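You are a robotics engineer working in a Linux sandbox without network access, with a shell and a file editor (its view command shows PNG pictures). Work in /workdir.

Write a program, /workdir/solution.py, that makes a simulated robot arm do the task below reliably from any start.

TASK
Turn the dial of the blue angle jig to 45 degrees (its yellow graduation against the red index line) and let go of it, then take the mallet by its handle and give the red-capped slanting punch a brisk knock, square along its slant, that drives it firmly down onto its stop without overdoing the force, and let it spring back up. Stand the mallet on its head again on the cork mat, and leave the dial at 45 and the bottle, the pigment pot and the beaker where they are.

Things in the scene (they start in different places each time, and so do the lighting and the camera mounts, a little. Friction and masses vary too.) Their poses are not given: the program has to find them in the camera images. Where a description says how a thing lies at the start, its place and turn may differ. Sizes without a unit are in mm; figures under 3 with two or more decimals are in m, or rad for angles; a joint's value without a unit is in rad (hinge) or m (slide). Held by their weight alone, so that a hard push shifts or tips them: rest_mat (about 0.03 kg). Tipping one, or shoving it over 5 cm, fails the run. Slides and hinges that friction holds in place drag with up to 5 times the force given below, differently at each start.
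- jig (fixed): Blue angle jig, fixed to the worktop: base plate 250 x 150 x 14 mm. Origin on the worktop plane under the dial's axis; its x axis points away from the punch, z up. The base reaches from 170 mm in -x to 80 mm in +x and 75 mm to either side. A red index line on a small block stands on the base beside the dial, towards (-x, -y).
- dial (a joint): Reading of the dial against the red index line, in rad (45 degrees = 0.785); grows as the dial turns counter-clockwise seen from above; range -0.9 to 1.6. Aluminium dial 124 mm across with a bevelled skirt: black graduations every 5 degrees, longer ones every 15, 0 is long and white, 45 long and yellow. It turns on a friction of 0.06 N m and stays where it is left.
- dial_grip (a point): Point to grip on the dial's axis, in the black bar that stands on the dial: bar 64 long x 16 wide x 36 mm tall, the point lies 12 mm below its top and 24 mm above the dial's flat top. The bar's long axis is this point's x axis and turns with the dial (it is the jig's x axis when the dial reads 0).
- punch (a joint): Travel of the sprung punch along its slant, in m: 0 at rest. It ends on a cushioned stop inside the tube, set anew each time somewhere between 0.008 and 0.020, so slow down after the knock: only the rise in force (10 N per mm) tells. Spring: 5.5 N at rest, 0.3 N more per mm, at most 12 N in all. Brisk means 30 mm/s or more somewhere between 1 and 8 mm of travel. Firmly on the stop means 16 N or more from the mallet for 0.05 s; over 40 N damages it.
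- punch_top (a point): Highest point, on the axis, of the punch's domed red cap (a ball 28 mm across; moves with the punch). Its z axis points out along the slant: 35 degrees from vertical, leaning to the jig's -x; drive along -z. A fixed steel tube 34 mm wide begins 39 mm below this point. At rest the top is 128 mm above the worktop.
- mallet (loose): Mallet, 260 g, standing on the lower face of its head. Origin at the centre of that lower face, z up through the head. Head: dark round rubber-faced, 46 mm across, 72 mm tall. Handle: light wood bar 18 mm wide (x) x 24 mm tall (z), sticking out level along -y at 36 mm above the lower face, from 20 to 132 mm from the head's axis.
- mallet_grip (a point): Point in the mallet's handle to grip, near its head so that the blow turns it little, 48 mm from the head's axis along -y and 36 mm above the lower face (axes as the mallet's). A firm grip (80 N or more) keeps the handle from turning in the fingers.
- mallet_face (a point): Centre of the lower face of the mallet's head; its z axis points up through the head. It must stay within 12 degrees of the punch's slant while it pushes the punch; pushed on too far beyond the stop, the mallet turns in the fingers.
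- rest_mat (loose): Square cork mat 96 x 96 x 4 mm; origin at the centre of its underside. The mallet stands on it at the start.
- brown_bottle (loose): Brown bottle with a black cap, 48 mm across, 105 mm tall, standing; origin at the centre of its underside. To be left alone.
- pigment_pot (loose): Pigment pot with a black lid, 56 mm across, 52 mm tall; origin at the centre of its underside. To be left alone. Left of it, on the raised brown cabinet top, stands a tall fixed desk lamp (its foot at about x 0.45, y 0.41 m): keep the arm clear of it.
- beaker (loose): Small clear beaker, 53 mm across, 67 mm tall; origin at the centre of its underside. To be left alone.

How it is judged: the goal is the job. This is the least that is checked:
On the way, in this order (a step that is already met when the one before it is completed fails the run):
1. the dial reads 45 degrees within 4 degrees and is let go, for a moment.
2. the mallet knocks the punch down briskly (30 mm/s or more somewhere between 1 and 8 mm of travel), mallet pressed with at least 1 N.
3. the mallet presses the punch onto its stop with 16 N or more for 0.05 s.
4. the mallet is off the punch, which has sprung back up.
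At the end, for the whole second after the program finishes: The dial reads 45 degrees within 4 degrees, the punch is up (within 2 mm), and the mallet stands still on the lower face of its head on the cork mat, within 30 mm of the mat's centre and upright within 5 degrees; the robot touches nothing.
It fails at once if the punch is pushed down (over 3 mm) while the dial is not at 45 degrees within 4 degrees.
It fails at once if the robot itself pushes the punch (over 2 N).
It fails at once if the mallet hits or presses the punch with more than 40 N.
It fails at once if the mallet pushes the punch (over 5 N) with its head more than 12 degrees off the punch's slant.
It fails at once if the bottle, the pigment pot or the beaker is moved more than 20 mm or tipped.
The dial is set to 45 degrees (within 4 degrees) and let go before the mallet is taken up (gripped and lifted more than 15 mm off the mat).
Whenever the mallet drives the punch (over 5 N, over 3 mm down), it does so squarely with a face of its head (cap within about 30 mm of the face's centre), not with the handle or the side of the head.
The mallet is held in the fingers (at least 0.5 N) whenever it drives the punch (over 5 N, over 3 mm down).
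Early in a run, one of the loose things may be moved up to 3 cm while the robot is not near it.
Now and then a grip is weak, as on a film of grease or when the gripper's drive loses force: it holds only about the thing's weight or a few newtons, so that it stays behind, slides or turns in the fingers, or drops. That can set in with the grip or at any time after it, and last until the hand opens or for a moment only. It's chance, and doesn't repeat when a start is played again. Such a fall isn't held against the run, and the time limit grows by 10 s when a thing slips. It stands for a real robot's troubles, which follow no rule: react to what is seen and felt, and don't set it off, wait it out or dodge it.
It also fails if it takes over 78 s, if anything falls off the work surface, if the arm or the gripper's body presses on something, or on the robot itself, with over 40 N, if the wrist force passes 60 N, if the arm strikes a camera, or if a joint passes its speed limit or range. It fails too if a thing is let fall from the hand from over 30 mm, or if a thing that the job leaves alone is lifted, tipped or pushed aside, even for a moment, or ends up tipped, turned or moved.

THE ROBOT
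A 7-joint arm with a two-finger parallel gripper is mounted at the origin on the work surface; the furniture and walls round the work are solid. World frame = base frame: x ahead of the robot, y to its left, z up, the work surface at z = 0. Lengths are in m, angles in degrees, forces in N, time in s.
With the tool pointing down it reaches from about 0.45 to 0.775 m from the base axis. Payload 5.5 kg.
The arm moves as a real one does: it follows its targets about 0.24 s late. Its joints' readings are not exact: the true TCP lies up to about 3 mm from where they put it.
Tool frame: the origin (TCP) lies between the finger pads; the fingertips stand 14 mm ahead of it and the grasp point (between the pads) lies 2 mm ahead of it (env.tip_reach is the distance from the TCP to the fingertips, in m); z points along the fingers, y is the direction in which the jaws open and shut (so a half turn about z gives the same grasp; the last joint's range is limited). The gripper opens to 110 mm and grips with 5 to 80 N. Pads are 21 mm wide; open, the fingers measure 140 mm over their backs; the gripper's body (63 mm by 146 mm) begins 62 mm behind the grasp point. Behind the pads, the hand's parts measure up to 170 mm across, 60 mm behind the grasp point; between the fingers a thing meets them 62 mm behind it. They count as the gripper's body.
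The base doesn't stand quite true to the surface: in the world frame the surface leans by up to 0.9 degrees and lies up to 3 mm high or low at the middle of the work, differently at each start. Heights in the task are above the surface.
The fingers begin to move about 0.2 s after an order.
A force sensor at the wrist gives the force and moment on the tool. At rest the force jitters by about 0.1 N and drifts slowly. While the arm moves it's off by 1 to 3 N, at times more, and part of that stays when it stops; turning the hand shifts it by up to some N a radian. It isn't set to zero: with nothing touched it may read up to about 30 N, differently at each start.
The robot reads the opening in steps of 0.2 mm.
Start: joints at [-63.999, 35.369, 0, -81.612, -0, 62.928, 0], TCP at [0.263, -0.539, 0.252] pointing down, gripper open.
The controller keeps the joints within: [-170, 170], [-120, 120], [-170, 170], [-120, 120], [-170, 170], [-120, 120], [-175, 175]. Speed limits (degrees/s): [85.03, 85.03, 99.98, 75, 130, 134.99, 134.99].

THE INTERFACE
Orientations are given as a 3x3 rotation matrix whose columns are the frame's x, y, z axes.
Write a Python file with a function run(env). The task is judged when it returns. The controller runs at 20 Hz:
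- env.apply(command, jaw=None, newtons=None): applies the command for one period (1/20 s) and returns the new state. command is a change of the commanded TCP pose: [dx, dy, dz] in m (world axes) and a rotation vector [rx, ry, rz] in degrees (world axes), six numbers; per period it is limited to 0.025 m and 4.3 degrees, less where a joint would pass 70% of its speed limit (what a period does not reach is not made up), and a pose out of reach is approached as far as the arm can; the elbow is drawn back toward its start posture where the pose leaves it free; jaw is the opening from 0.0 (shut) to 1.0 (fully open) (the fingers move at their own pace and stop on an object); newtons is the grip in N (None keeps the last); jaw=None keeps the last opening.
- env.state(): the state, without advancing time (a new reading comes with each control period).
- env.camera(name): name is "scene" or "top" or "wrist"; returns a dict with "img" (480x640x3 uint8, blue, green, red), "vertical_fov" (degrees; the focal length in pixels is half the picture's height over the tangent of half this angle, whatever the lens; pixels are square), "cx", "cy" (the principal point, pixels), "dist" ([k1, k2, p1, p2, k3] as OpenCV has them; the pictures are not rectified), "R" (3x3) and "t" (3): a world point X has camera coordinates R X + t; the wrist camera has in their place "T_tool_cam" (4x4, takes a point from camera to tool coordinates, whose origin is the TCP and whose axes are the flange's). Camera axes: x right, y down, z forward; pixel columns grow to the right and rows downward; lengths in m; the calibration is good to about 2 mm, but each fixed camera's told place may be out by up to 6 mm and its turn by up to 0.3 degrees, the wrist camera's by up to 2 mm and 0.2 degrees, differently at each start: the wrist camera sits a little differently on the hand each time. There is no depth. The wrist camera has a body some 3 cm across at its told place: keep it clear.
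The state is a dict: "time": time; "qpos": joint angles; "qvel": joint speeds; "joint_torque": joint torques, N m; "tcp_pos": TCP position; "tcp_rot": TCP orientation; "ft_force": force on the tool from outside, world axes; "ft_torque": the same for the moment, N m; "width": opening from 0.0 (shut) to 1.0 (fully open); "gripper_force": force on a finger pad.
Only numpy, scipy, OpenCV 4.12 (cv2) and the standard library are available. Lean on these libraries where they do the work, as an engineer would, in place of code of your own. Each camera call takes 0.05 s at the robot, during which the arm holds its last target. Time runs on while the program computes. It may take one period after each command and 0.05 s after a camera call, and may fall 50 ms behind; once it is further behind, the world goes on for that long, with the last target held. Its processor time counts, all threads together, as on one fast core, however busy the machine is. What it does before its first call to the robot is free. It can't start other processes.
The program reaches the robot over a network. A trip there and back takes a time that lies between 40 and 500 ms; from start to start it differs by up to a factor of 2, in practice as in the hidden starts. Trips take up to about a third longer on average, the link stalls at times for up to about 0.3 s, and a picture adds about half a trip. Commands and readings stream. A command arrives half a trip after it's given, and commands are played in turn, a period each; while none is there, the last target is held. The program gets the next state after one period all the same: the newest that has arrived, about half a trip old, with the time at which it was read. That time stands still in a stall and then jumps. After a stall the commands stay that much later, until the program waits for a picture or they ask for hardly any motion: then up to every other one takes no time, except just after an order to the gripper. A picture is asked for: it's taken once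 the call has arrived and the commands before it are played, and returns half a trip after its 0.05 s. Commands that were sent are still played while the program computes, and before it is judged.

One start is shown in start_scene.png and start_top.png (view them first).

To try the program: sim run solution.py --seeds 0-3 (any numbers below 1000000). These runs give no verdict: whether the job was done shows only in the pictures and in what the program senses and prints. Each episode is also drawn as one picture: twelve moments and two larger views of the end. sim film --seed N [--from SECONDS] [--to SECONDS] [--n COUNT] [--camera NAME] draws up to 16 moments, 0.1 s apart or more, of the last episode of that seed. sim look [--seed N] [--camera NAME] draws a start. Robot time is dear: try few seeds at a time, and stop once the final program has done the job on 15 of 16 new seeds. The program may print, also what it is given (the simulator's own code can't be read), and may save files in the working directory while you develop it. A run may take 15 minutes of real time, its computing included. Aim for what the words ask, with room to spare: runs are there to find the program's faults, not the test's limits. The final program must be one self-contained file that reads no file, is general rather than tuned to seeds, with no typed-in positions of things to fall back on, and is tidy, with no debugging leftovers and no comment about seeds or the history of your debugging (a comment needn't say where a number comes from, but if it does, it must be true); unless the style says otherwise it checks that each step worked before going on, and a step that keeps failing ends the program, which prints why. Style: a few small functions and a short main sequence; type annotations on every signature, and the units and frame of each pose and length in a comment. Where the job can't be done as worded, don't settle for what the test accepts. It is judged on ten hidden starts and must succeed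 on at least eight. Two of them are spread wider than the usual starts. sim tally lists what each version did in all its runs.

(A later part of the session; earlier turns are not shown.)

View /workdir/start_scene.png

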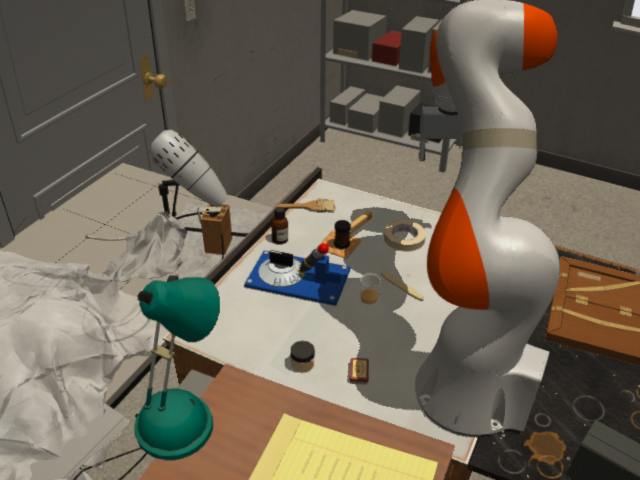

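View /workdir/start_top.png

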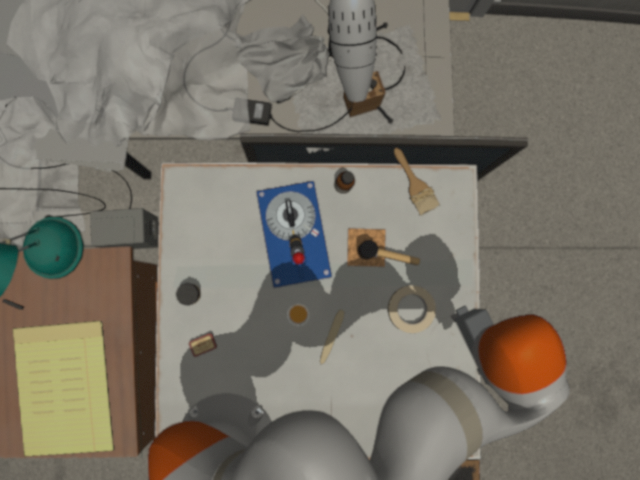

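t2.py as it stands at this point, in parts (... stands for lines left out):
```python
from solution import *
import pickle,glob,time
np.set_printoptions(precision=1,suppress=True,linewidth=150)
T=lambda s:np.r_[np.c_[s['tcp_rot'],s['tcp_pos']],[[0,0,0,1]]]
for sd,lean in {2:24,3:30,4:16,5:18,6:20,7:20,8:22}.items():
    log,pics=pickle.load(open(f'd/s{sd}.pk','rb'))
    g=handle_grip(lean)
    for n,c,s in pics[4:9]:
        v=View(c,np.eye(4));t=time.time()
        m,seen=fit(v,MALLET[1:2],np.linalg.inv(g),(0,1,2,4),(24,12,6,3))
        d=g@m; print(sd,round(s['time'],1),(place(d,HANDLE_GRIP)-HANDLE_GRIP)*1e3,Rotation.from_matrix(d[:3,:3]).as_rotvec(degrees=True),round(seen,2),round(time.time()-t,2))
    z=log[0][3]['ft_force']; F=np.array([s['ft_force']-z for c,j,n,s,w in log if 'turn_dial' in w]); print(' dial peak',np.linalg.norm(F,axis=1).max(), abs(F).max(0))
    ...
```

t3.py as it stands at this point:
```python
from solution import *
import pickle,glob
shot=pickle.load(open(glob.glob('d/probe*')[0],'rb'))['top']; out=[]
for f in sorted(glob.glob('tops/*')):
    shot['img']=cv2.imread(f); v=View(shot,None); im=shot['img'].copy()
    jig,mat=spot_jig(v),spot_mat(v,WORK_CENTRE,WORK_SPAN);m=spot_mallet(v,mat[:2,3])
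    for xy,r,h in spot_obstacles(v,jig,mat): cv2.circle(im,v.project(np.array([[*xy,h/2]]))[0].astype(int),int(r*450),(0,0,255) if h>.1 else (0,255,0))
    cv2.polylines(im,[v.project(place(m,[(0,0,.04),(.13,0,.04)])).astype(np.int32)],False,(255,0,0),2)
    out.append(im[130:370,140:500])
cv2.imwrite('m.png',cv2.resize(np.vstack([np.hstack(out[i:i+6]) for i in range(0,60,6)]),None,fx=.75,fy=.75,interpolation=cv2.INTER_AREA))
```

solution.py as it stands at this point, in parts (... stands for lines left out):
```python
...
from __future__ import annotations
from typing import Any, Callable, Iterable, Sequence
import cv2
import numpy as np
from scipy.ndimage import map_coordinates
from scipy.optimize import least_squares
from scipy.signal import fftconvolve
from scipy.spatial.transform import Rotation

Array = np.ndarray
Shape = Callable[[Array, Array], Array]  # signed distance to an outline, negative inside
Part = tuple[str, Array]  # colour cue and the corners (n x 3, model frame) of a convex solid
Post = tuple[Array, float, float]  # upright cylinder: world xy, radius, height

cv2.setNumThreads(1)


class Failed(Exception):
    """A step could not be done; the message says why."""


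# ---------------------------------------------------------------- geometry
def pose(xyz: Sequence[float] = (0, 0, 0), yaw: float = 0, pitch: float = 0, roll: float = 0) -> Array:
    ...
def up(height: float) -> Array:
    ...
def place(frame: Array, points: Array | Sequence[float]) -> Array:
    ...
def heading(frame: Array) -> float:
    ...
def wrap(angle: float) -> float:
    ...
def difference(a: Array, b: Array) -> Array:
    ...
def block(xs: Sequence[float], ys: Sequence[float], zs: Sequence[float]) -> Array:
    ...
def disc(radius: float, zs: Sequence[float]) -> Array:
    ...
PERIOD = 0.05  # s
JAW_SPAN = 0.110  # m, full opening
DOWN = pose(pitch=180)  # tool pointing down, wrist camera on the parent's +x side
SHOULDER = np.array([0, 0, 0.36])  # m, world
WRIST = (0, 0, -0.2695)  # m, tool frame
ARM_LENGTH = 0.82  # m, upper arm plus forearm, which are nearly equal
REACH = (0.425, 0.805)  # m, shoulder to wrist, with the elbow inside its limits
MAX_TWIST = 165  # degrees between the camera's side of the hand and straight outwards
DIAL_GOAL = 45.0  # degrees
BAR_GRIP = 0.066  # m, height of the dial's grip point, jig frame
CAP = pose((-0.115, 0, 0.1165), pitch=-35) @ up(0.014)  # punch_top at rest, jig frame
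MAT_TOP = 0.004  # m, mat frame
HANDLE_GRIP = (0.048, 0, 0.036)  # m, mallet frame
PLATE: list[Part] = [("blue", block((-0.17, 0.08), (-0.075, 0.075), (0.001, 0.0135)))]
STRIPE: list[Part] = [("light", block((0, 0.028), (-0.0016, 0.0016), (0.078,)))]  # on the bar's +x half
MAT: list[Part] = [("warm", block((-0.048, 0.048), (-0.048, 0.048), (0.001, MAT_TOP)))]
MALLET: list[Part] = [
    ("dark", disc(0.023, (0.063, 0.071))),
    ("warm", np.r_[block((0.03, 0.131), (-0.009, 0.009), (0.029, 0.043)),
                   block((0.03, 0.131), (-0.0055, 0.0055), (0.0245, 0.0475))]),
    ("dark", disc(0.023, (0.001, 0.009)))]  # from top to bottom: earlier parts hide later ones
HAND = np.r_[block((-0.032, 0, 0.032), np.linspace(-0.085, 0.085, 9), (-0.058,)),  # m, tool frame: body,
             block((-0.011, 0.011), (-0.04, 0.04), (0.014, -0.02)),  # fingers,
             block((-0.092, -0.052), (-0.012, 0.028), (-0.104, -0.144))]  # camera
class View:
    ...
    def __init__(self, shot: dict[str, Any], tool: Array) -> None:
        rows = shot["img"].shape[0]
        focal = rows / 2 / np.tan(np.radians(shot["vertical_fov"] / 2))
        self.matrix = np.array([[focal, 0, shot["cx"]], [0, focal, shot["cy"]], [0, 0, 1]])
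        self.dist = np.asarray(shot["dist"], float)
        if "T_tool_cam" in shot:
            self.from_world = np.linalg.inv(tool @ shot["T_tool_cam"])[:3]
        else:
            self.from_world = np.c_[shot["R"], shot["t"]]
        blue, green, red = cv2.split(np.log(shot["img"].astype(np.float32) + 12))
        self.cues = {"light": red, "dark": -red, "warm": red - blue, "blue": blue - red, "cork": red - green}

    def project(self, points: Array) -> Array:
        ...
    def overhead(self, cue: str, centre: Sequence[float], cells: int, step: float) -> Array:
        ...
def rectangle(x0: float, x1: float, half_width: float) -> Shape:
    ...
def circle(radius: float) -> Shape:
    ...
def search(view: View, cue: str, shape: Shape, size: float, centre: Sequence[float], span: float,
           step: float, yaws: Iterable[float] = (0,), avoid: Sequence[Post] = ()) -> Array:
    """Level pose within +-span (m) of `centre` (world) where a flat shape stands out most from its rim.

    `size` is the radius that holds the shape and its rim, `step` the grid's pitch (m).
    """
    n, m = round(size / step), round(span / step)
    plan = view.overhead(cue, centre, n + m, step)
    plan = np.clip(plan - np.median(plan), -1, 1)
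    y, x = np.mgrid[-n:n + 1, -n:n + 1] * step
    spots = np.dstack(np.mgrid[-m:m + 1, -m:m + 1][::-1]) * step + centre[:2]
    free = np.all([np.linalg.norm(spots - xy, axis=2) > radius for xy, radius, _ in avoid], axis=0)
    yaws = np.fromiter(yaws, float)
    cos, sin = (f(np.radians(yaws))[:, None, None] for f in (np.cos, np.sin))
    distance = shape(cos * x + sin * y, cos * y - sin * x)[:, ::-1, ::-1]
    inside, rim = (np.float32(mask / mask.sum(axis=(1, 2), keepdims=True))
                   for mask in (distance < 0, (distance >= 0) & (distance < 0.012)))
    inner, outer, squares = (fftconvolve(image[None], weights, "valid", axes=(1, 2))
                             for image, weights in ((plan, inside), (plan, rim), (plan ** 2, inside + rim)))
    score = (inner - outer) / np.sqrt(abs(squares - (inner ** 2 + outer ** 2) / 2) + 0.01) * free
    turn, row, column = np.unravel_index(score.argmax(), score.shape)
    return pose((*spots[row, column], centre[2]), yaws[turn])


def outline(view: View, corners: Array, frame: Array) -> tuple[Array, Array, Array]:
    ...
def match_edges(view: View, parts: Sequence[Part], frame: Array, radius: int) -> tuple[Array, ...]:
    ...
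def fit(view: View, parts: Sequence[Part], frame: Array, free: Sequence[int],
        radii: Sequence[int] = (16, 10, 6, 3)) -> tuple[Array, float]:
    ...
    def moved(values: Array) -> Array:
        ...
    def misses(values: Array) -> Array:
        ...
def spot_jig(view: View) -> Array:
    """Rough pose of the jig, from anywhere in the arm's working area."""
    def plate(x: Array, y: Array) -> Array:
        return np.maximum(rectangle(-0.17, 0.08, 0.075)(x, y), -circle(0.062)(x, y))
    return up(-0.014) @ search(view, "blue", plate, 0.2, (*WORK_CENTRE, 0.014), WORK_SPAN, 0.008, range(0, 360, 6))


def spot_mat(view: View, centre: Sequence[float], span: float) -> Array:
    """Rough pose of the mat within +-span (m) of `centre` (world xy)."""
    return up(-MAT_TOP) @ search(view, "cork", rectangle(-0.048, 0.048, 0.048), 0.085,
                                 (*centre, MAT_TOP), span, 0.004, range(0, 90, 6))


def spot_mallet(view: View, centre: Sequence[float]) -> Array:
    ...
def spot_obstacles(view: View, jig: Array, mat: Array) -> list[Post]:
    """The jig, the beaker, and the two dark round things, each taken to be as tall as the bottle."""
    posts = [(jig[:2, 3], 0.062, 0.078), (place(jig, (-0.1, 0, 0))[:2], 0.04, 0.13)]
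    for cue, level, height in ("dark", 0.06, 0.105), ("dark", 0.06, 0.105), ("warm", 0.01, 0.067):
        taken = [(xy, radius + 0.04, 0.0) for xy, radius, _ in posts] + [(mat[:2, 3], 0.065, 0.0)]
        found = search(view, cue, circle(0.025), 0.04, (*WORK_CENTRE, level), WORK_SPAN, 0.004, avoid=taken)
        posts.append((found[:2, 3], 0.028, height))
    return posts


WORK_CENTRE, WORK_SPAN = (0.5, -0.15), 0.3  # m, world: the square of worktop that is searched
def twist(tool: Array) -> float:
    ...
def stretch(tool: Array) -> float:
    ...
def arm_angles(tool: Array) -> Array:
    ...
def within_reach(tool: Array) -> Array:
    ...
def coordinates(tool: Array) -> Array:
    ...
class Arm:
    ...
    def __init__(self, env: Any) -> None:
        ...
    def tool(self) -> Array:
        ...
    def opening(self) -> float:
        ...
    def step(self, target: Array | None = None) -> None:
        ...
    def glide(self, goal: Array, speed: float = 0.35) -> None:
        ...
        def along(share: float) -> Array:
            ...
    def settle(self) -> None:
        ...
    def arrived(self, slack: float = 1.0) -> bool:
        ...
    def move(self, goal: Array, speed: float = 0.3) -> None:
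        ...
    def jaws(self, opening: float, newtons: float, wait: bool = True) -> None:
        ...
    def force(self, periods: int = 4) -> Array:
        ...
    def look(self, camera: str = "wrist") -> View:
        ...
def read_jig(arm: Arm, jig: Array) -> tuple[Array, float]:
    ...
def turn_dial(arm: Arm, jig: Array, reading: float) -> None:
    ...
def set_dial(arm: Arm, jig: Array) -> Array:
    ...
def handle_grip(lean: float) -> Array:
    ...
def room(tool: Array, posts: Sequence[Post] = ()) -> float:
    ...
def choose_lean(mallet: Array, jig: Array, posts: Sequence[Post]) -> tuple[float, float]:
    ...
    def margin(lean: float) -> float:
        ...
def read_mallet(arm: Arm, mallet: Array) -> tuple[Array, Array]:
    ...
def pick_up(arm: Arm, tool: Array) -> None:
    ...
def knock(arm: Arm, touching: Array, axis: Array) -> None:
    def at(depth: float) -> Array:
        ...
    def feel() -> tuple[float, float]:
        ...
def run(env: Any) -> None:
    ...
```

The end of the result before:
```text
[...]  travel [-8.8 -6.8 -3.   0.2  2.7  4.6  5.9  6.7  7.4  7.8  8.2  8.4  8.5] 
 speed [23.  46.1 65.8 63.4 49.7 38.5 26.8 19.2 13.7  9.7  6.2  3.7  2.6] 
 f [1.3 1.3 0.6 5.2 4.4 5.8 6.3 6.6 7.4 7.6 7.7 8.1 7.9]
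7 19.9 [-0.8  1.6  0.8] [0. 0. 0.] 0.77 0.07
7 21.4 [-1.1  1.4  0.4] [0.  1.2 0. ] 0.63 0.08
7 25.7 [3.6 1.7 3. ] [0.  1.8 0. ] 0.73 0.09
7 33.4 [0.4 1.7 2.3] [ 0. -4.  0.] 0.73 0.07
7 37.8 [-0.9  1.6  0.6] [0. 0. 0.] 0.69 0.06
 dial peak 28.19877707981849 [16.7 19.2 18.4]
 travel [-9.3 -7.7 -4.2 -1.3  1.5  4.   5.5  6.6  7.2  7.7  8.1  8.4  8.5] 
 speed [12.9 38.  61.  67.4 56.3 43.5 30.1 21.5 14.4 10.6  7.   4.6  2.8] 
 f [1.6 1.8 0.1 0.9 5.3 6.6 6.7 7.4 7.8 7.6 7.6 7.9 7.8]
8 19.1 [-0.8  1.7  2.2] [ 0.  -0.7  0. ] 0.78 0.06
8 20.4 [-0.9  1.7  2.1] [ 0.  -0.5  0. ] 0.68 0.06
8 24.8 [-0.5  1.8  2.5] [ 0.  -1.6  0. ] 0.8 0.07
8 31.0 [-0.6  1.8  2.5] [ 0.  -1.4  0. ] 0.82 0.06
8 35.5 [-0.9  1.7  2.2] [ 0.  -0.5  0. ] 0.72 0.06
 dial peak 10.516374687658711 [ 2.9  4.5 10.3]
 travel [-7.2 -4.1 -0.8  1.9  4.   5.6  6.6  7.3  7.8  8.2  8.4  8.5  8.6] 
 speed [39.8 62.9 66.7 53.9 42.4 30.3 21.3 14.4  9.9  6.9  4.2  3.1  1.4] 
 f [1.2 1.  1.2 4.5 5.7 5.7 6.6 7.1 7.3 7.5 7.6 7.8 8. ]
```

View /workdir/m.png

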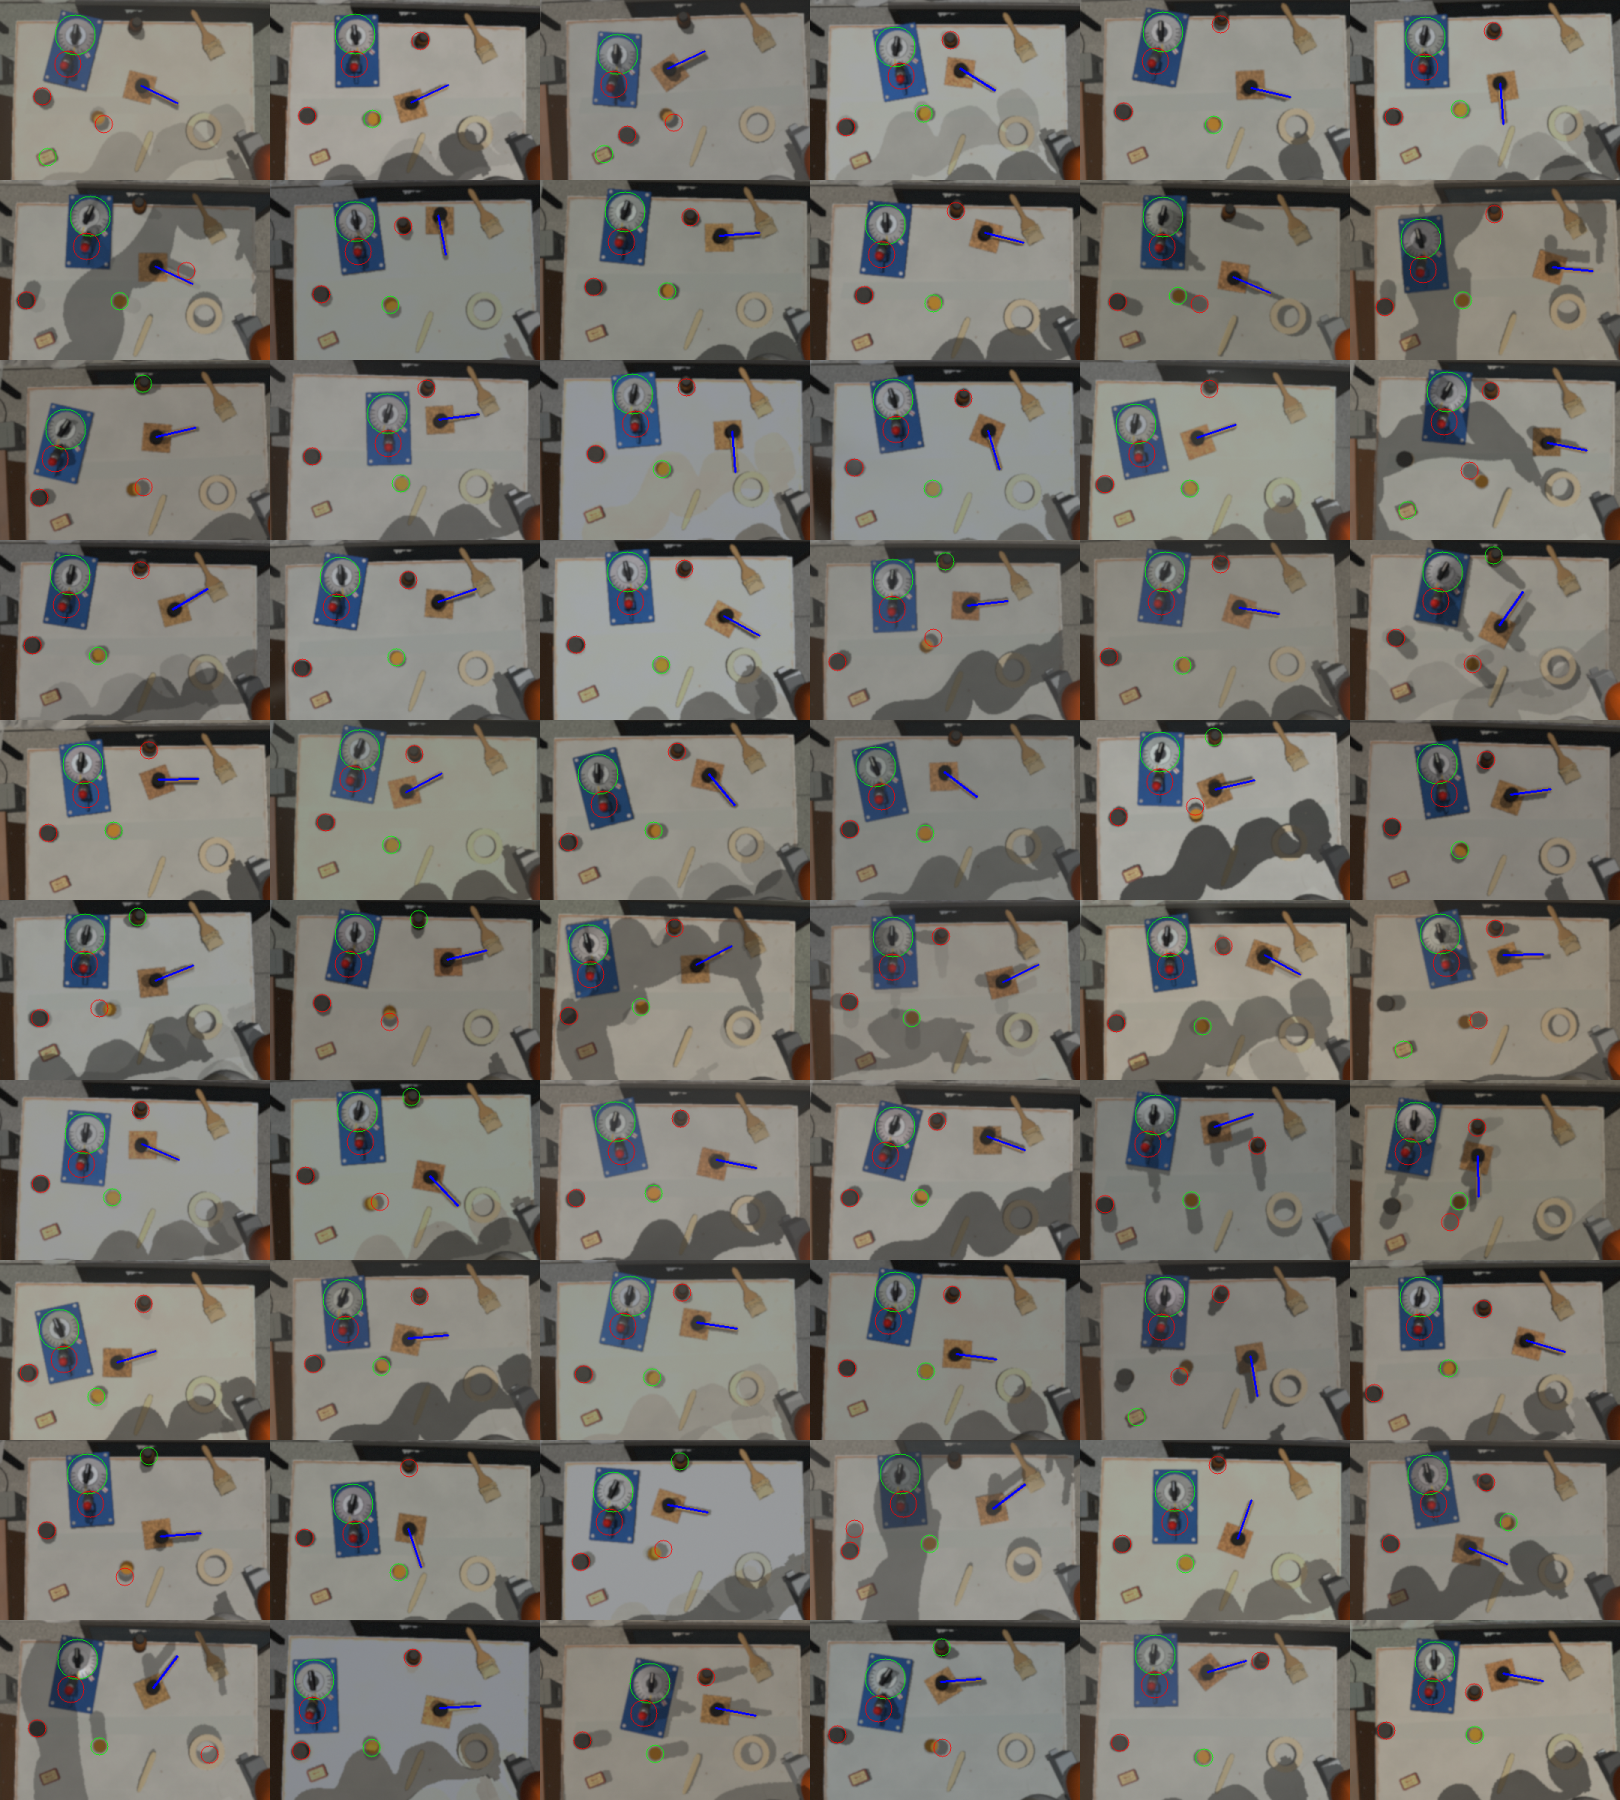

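```bash
cd /workdir; cat > t4.py <<'E'
from solution import *
import pickle,glob,time
np.set_printoptions(precision=1,suppress=True,linewidth=150)
out=[]
for sd,lean in {2:24,3:30,4:16,5:18,6:20,7:20,8:22}.items():
    log,pics=pickle.load(open(f'd/s{sd}.pk','rb'))
    g=handle_grip(lean)
    for k,(n,c,s) in enumerate(pics[5:9]):
        v=View(c,np.eye(4))
        m,seen=fit(v,MALLET[1:2],np.linalg.inv(g),(0,1,2),(20,10,5,3))
        d=g@m; print(sd,round(s['time'],1),d[:3,3]*1e3,round(seen,2))
        if sd in(4,7):
            im=c['img'].copy();p,nn,e,w=match_edges(v,MALLET[1:2],m,4)
            for a,b in zip(e,w): cv2.circle(im,a.round().astype(int),1,(0,255*b,255),-1)
            cv2.polylines(im,[outline(v,MALLET[1][1],m)[2].round().astype(np.int32)],True,(255,0,0));out.append(cv2.resize(im[:,250:480],None,fx=2,fy=2))
cv2.imwrite('m0.png',np.hstack(out))
E
python3 t4.py; python3 - <<'E'
s=open('/workdir/solution.py').read()
s=s.replace('''("dark", 0.06, 0.105), ("dark", 0.06, 0.105), ("warm", 0.01, 0.067):''','''("amber", 0.01, 0.067), ("dark", 0.06, 0.105), ("dark", 0.06, 0.105):''')
s=s.replace('"cork": red - green}','"cork": red - green,\n                     "amber": green - blue}')
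s=s.replace("/ 2) + 0.01) * free","/ 2) + 0.01 + EPS) * free").replace("cv2.setNumThreads(1)","cv2.setNumThreads(1)\nEPS=0.2")
open('/workdir/solution.py','w').write(s)
E
python3 t3.py
```

View /workdir/m0.png

View /workdir/m.png

```text
2 24.2 [-1.5  0.5  3. ] 0.71
2 28.6 [-1.5  0.6  3.1] 0.84
2 39.4 [-1.5  0.6  3.1] 0.84
2 43.8 [-1.5  0.5  3. ] 0.73
3 19.4 [-0.6  0.8  2.9] 0.69
3 23.4 [-0.6  1.   3. ] 0.83
3 30.6 [-0.6  0.9  3.1] 0.84
3 34.6 [-0.6  0.8  2.9] 0.71
4 18.7 [-1.   0.8  1.4] 0.63
Traceback (most recent call last):
  File "/workdir/t4.py", line 14, in <module>
    for a,b in zip(e,w): cv2.circle(im,a.round().astype(int),1,(0,255*b,255),-1)
                         ~~~~~~~~~~^^^^^^^^^^^^^^^^^^^^^^^^^^^^^^^^^^^^^^^^^^^^^
cv2.error: OpenCV(4.12.0) :-1: error: (-5:Bad argument) in function 'circle'
> Overload resolution failed:
>  - Scalar value for argument 'color' is not numeric
>  - Scalar value for argument 'color' is not numeric
```

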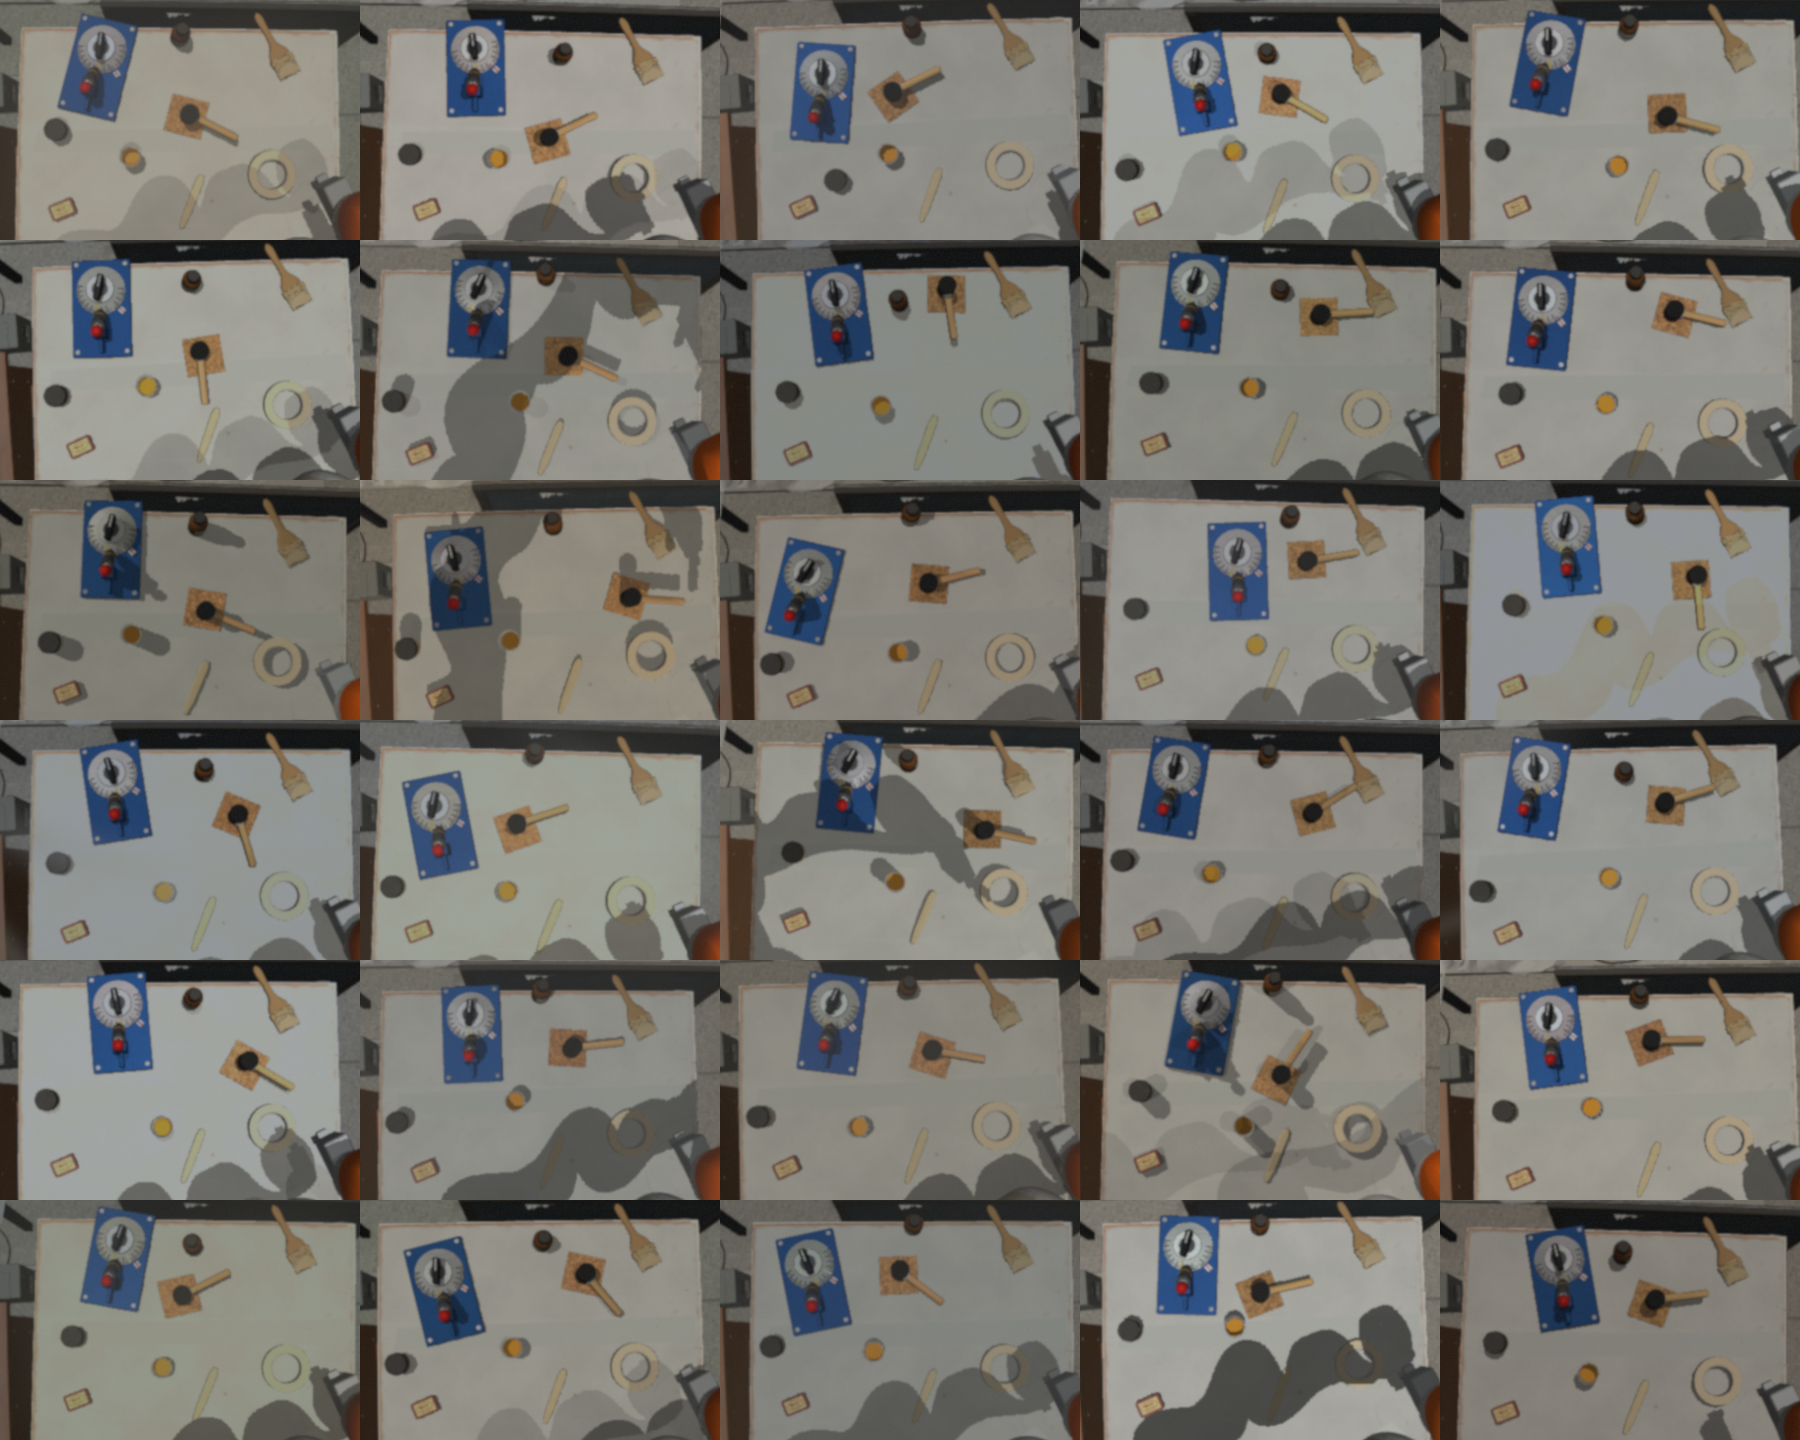

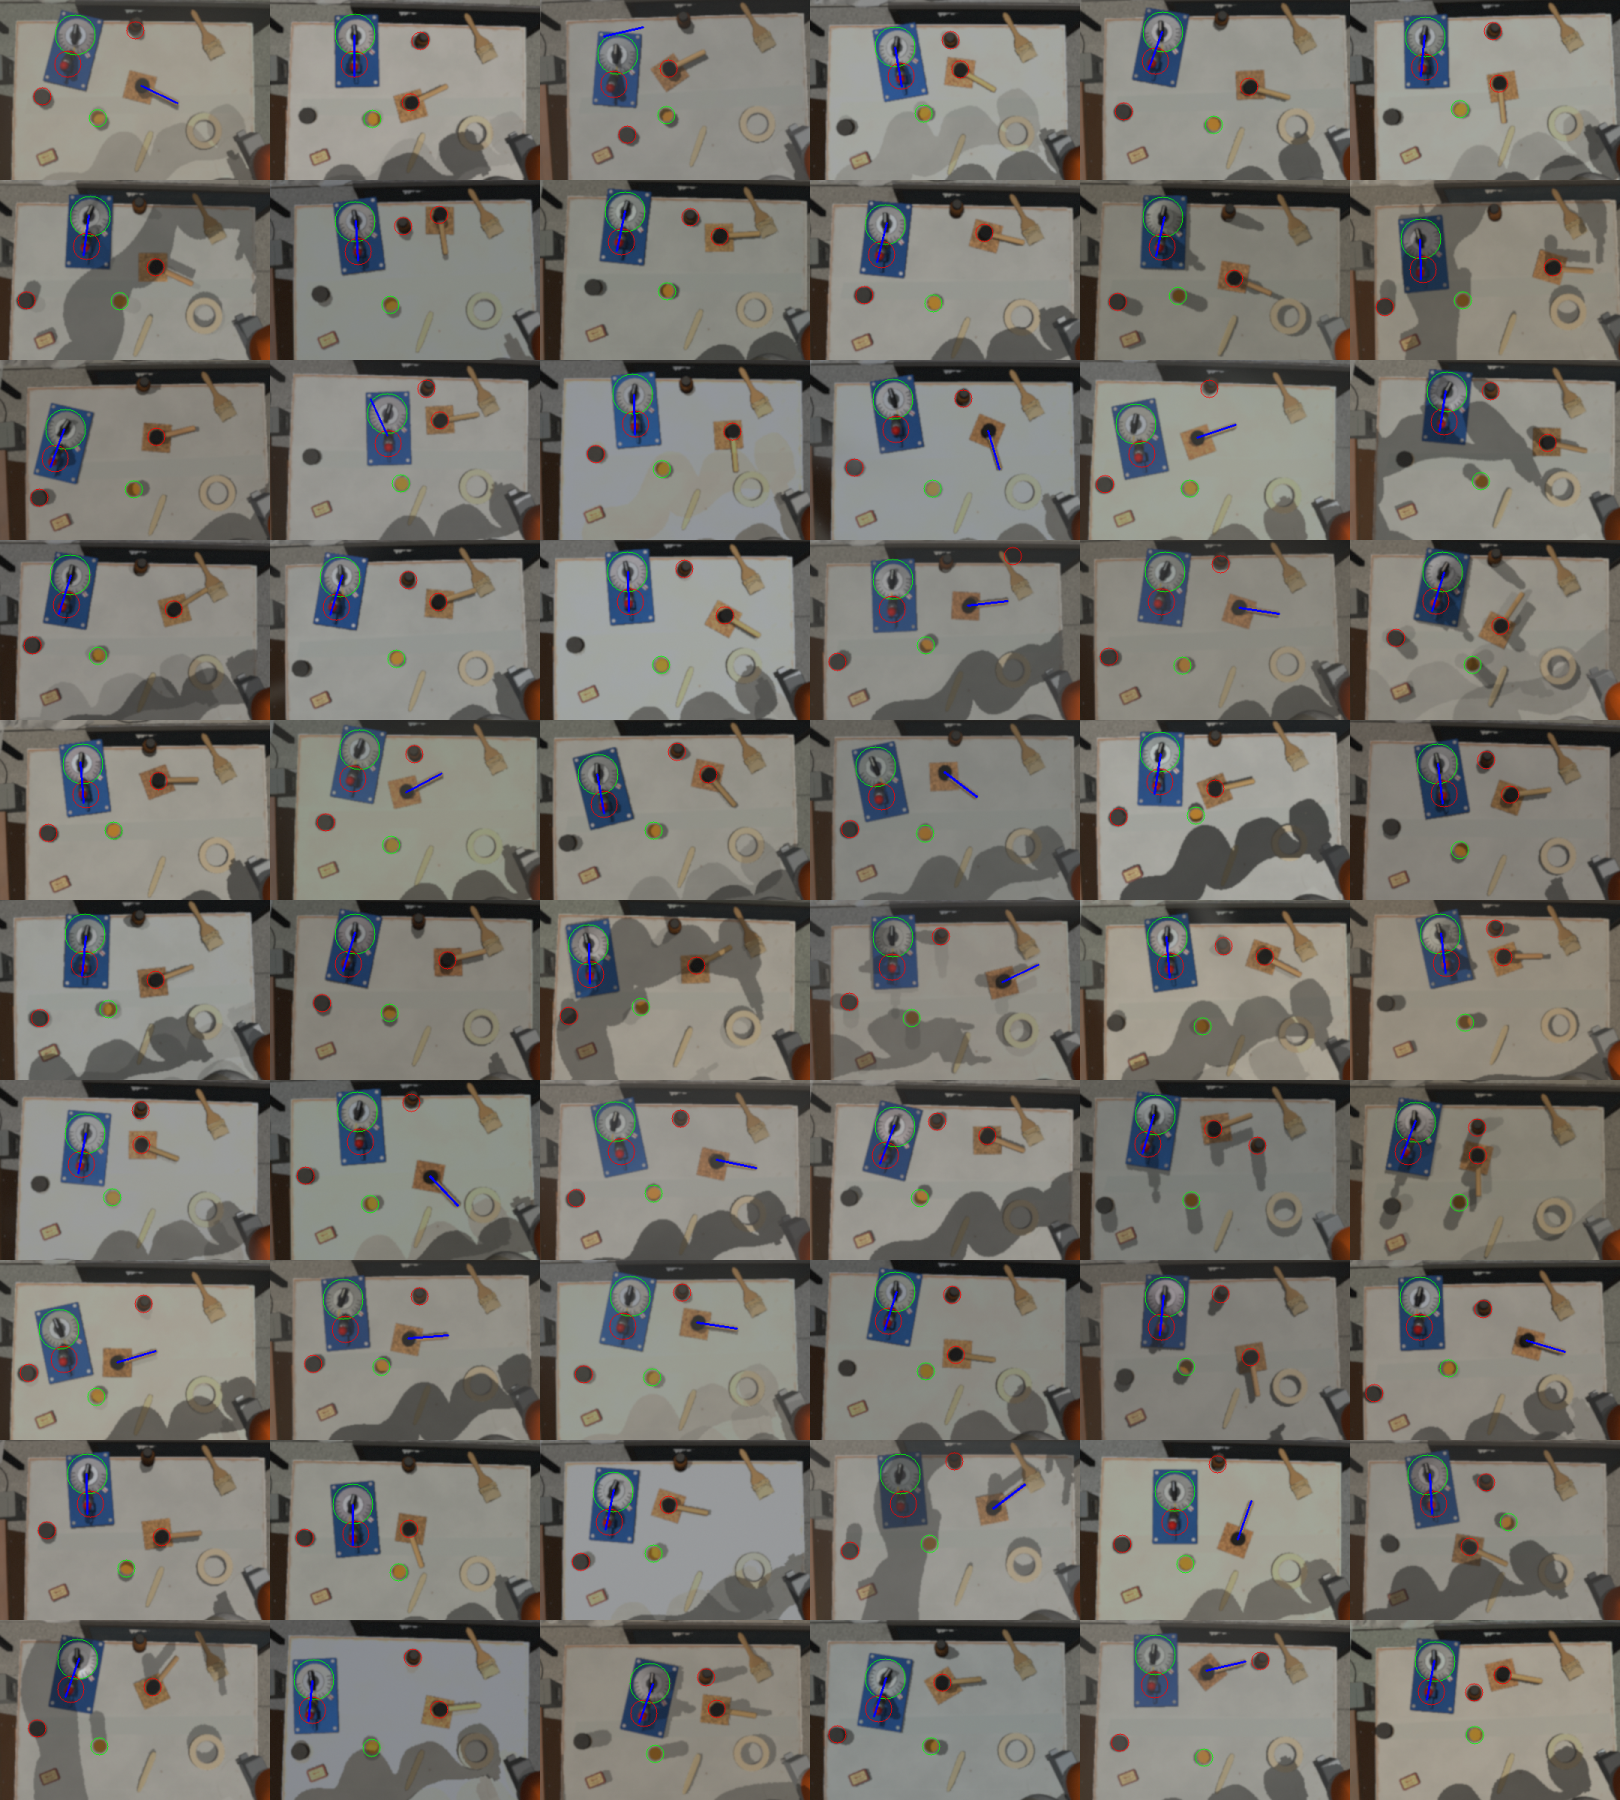

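```bash
cd /workdir; sed -i 's/(0,255\*b,255)/(0,int(255*b),255)/' t4.py; python3 t4.py | tail -20; python3 - <<'E'
s=open('/workdir/solution.py').read()
s=s.replace('''span: float) -> Array:
    """Rough pose of the mat''','''span: float, avoid: Sequence[Post] = ()) -> Array:
    """Rough pose of the mat''').replace("0.004, range(0, 90, 6))","0.004, range(0, 90, 6), avoid)")
s=s.replace("EPS=0.2","EPS=0.04")
open('/workdir/solution.py','w').write(s)
t=open('/workdir/t3.py').read()
t=t.replace("jig,mat=spot_jig(v),spot_mat(v,WORK_CENTRE,WORK_SPAN)","jig=spot_jig(v);mat=spot_mat(v,WORK_CENTRE,WORK_SPAN,[(jig[:2,3],.11,0),(place(jig,(-.1,0,0))[:2],.11,0)])")
open('/workdir/t3.py','w').write(t)
E
python3 t3.py
```

View /workdir/m0.png

View /workdir/m.png

```text
3 30.6 [-0.6  0.9  3.1] 0.84
3 34.6 [-0.6  0.8  2.9] 0.71
4 18.7 [-1.   0.8  1.4] 0.63
4 21.8 [1.3 0.9 1.6] 0.73
4 28.6 [1.6 0.9 1.6] 0.68
4 31.7 [-1.   0.9  1.5] 0.66
5 20.8 [-15.1  -9.6 -18.3] 0.21
5 25.0 [ 2.   3.7 -8.6] 0.2
6 20.1 [0.1 0.2 2.8] 0.74
6 25.4 [0.3 0.3 2.9] 0.85
6 33.2 [0.3 0.3 2.9] 0.84
6 38.2 [0.2 0.3 2.9] 0.74
7 21.4 [-0.9  1.5  0.7] 0.68
7 25.7 [-0.9  1.6  0.7] 0.78
7 33.4 [-0.8  1.6  1.2] 0.83
7 37.8 [-0.9  1.6  0.7] 0.67
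8 20.4 [-1.1  1.6  1.9] 0.69
8 24.8 [-0.8  1.8  3. ] 0.8
8 31.0 [-0.9  1.7  2.8] 0.79
8 35.5 [-1.1  1.6  2.1] 0.73
```

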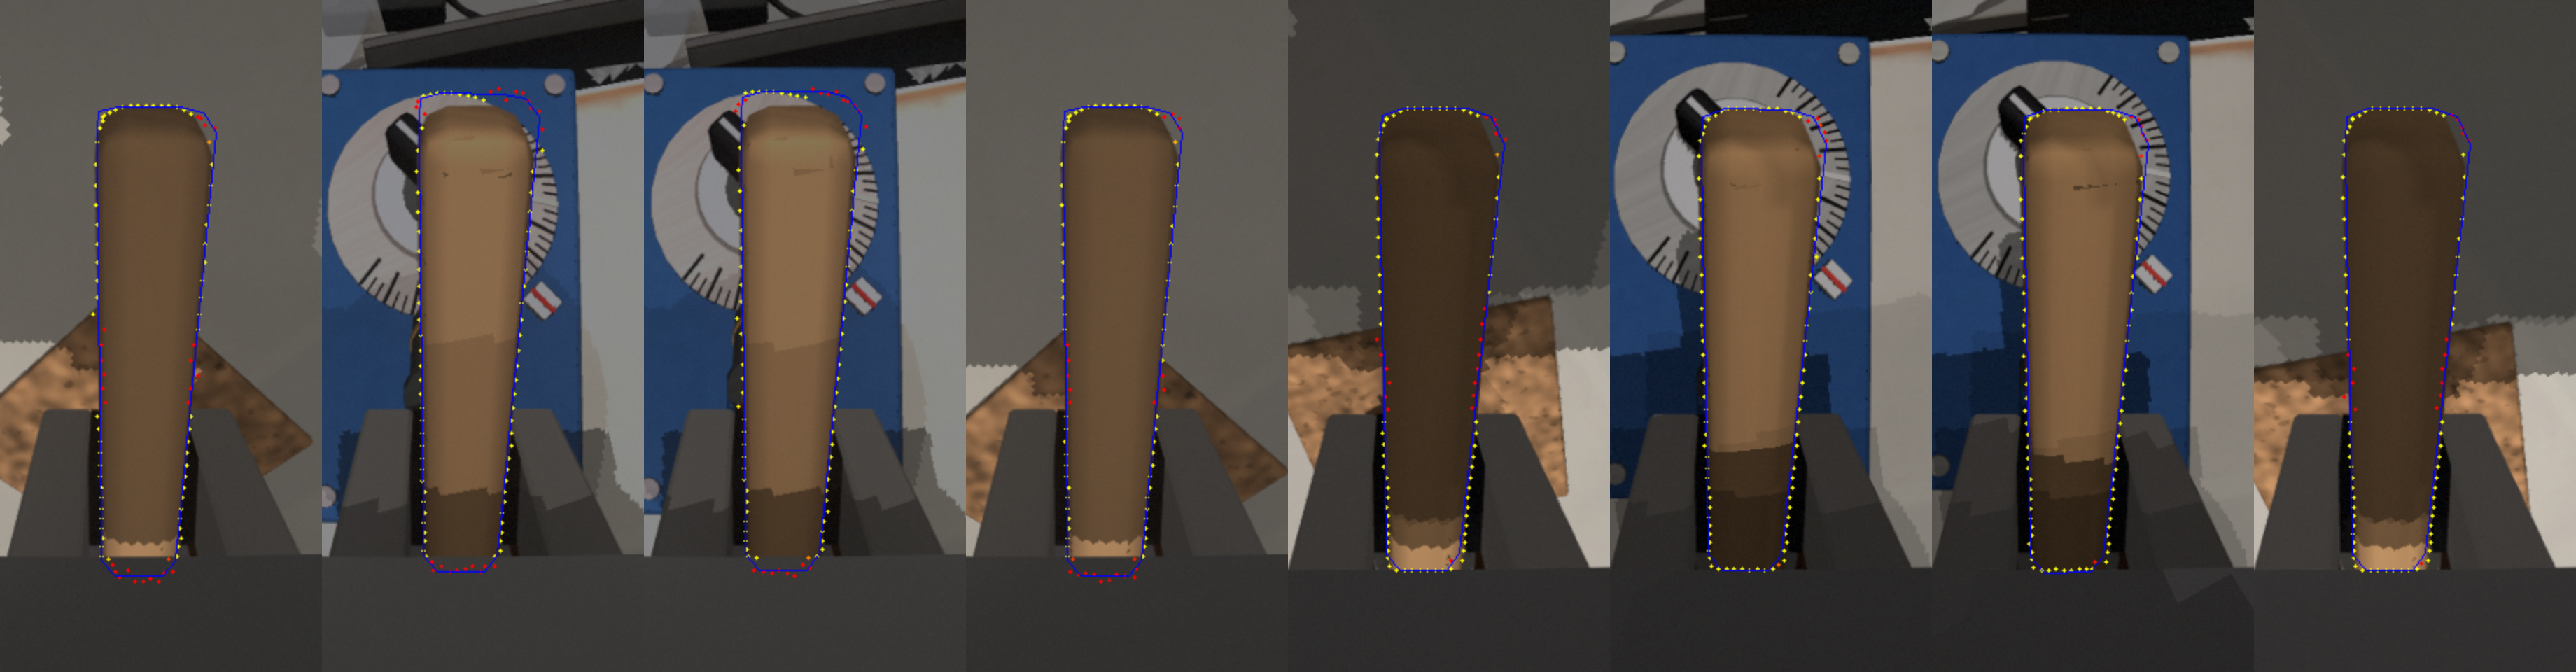

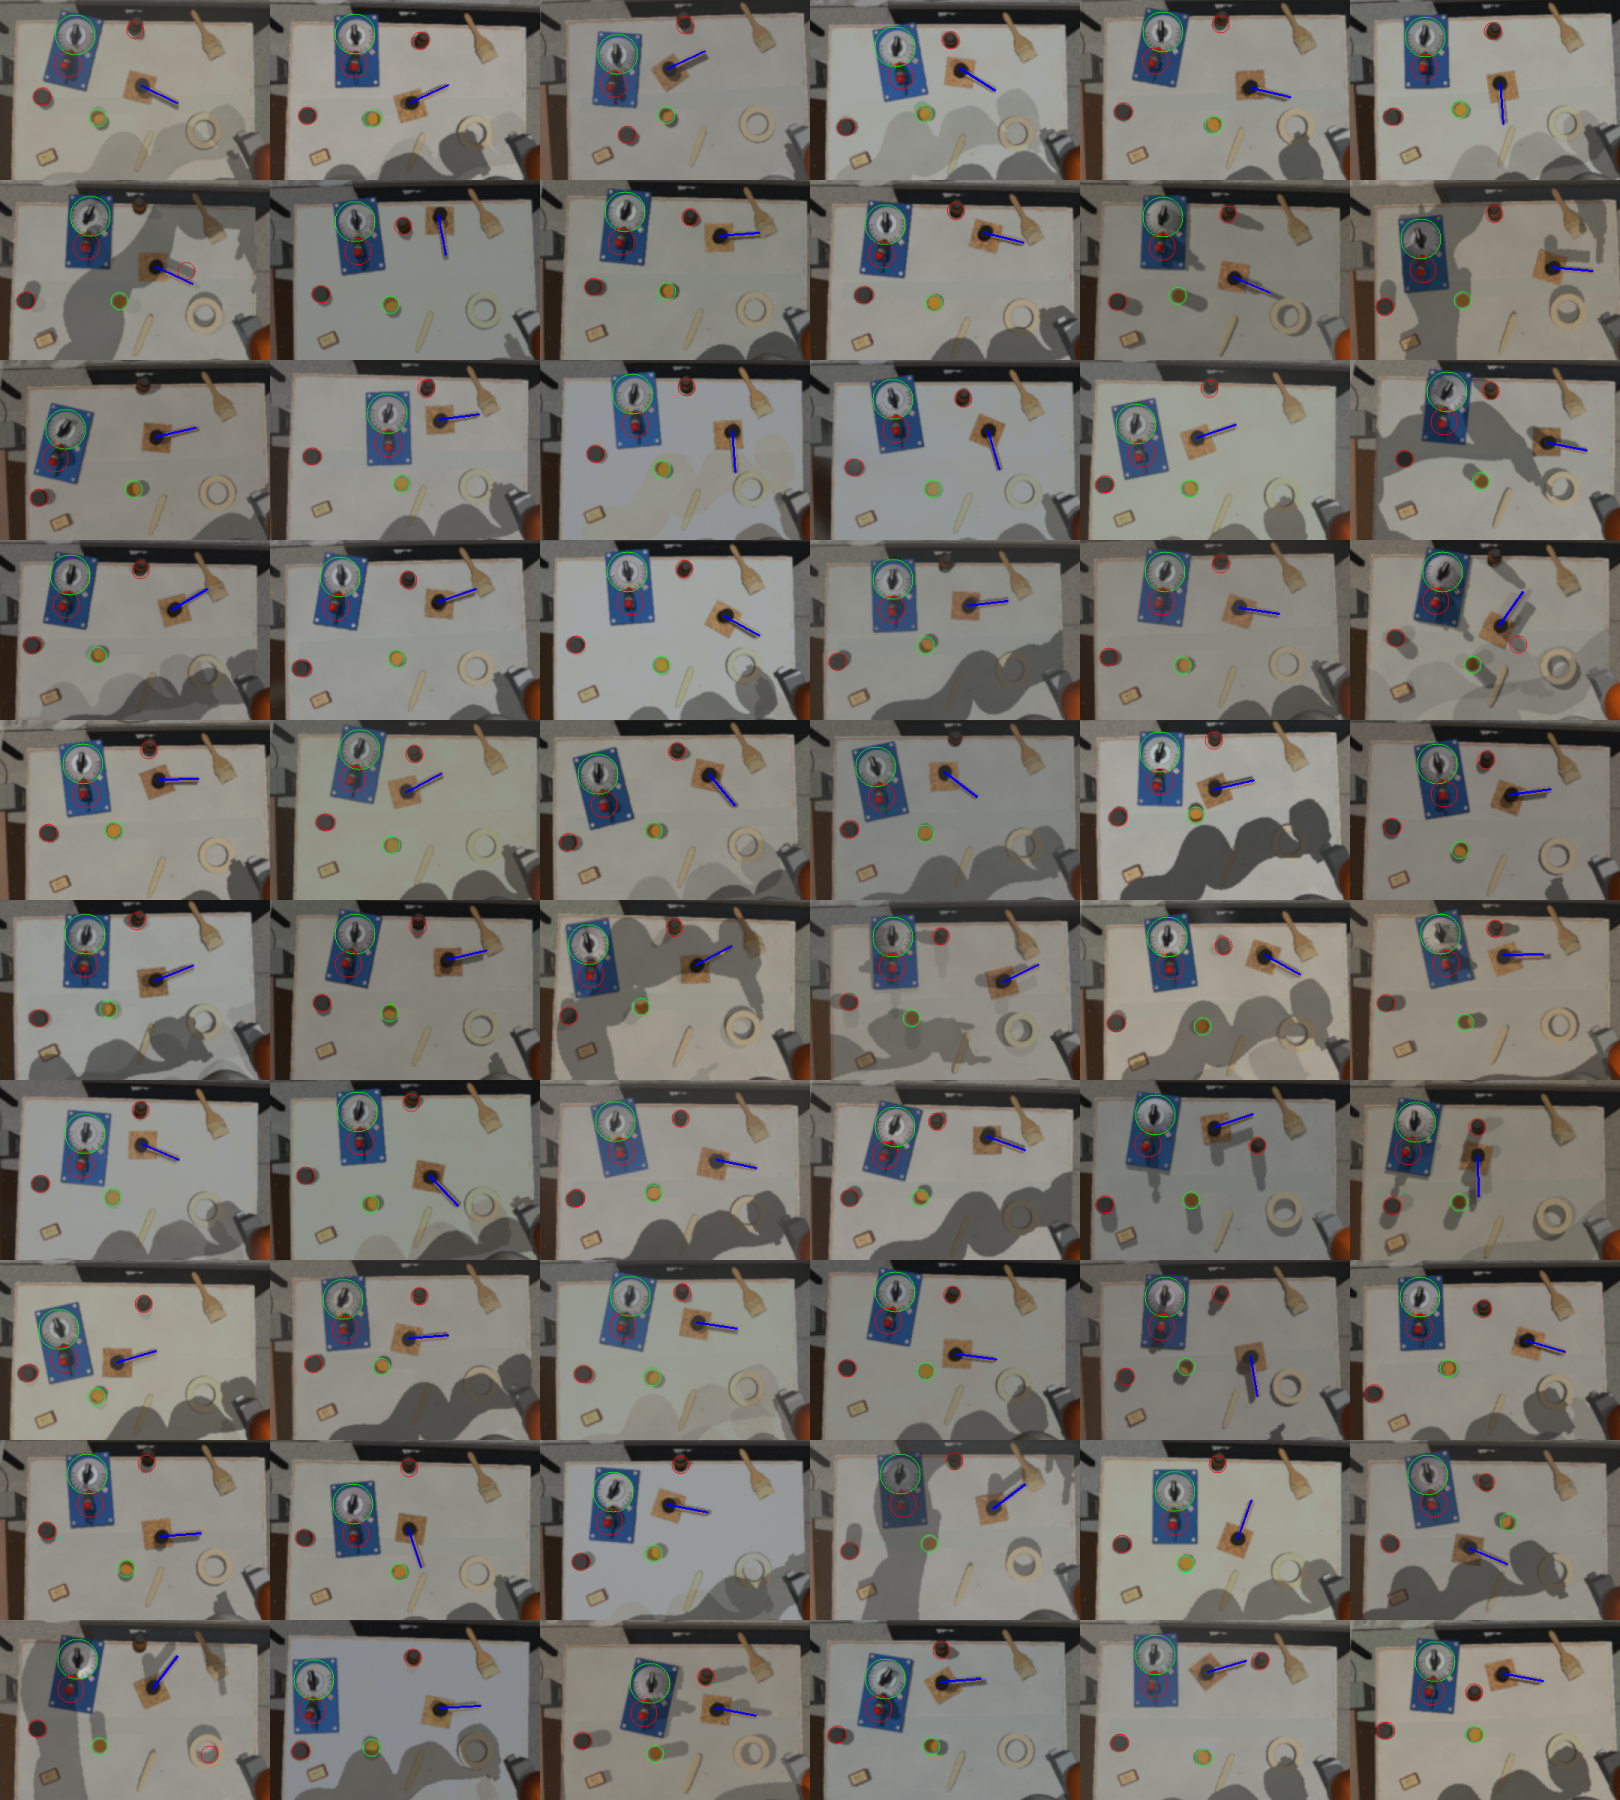

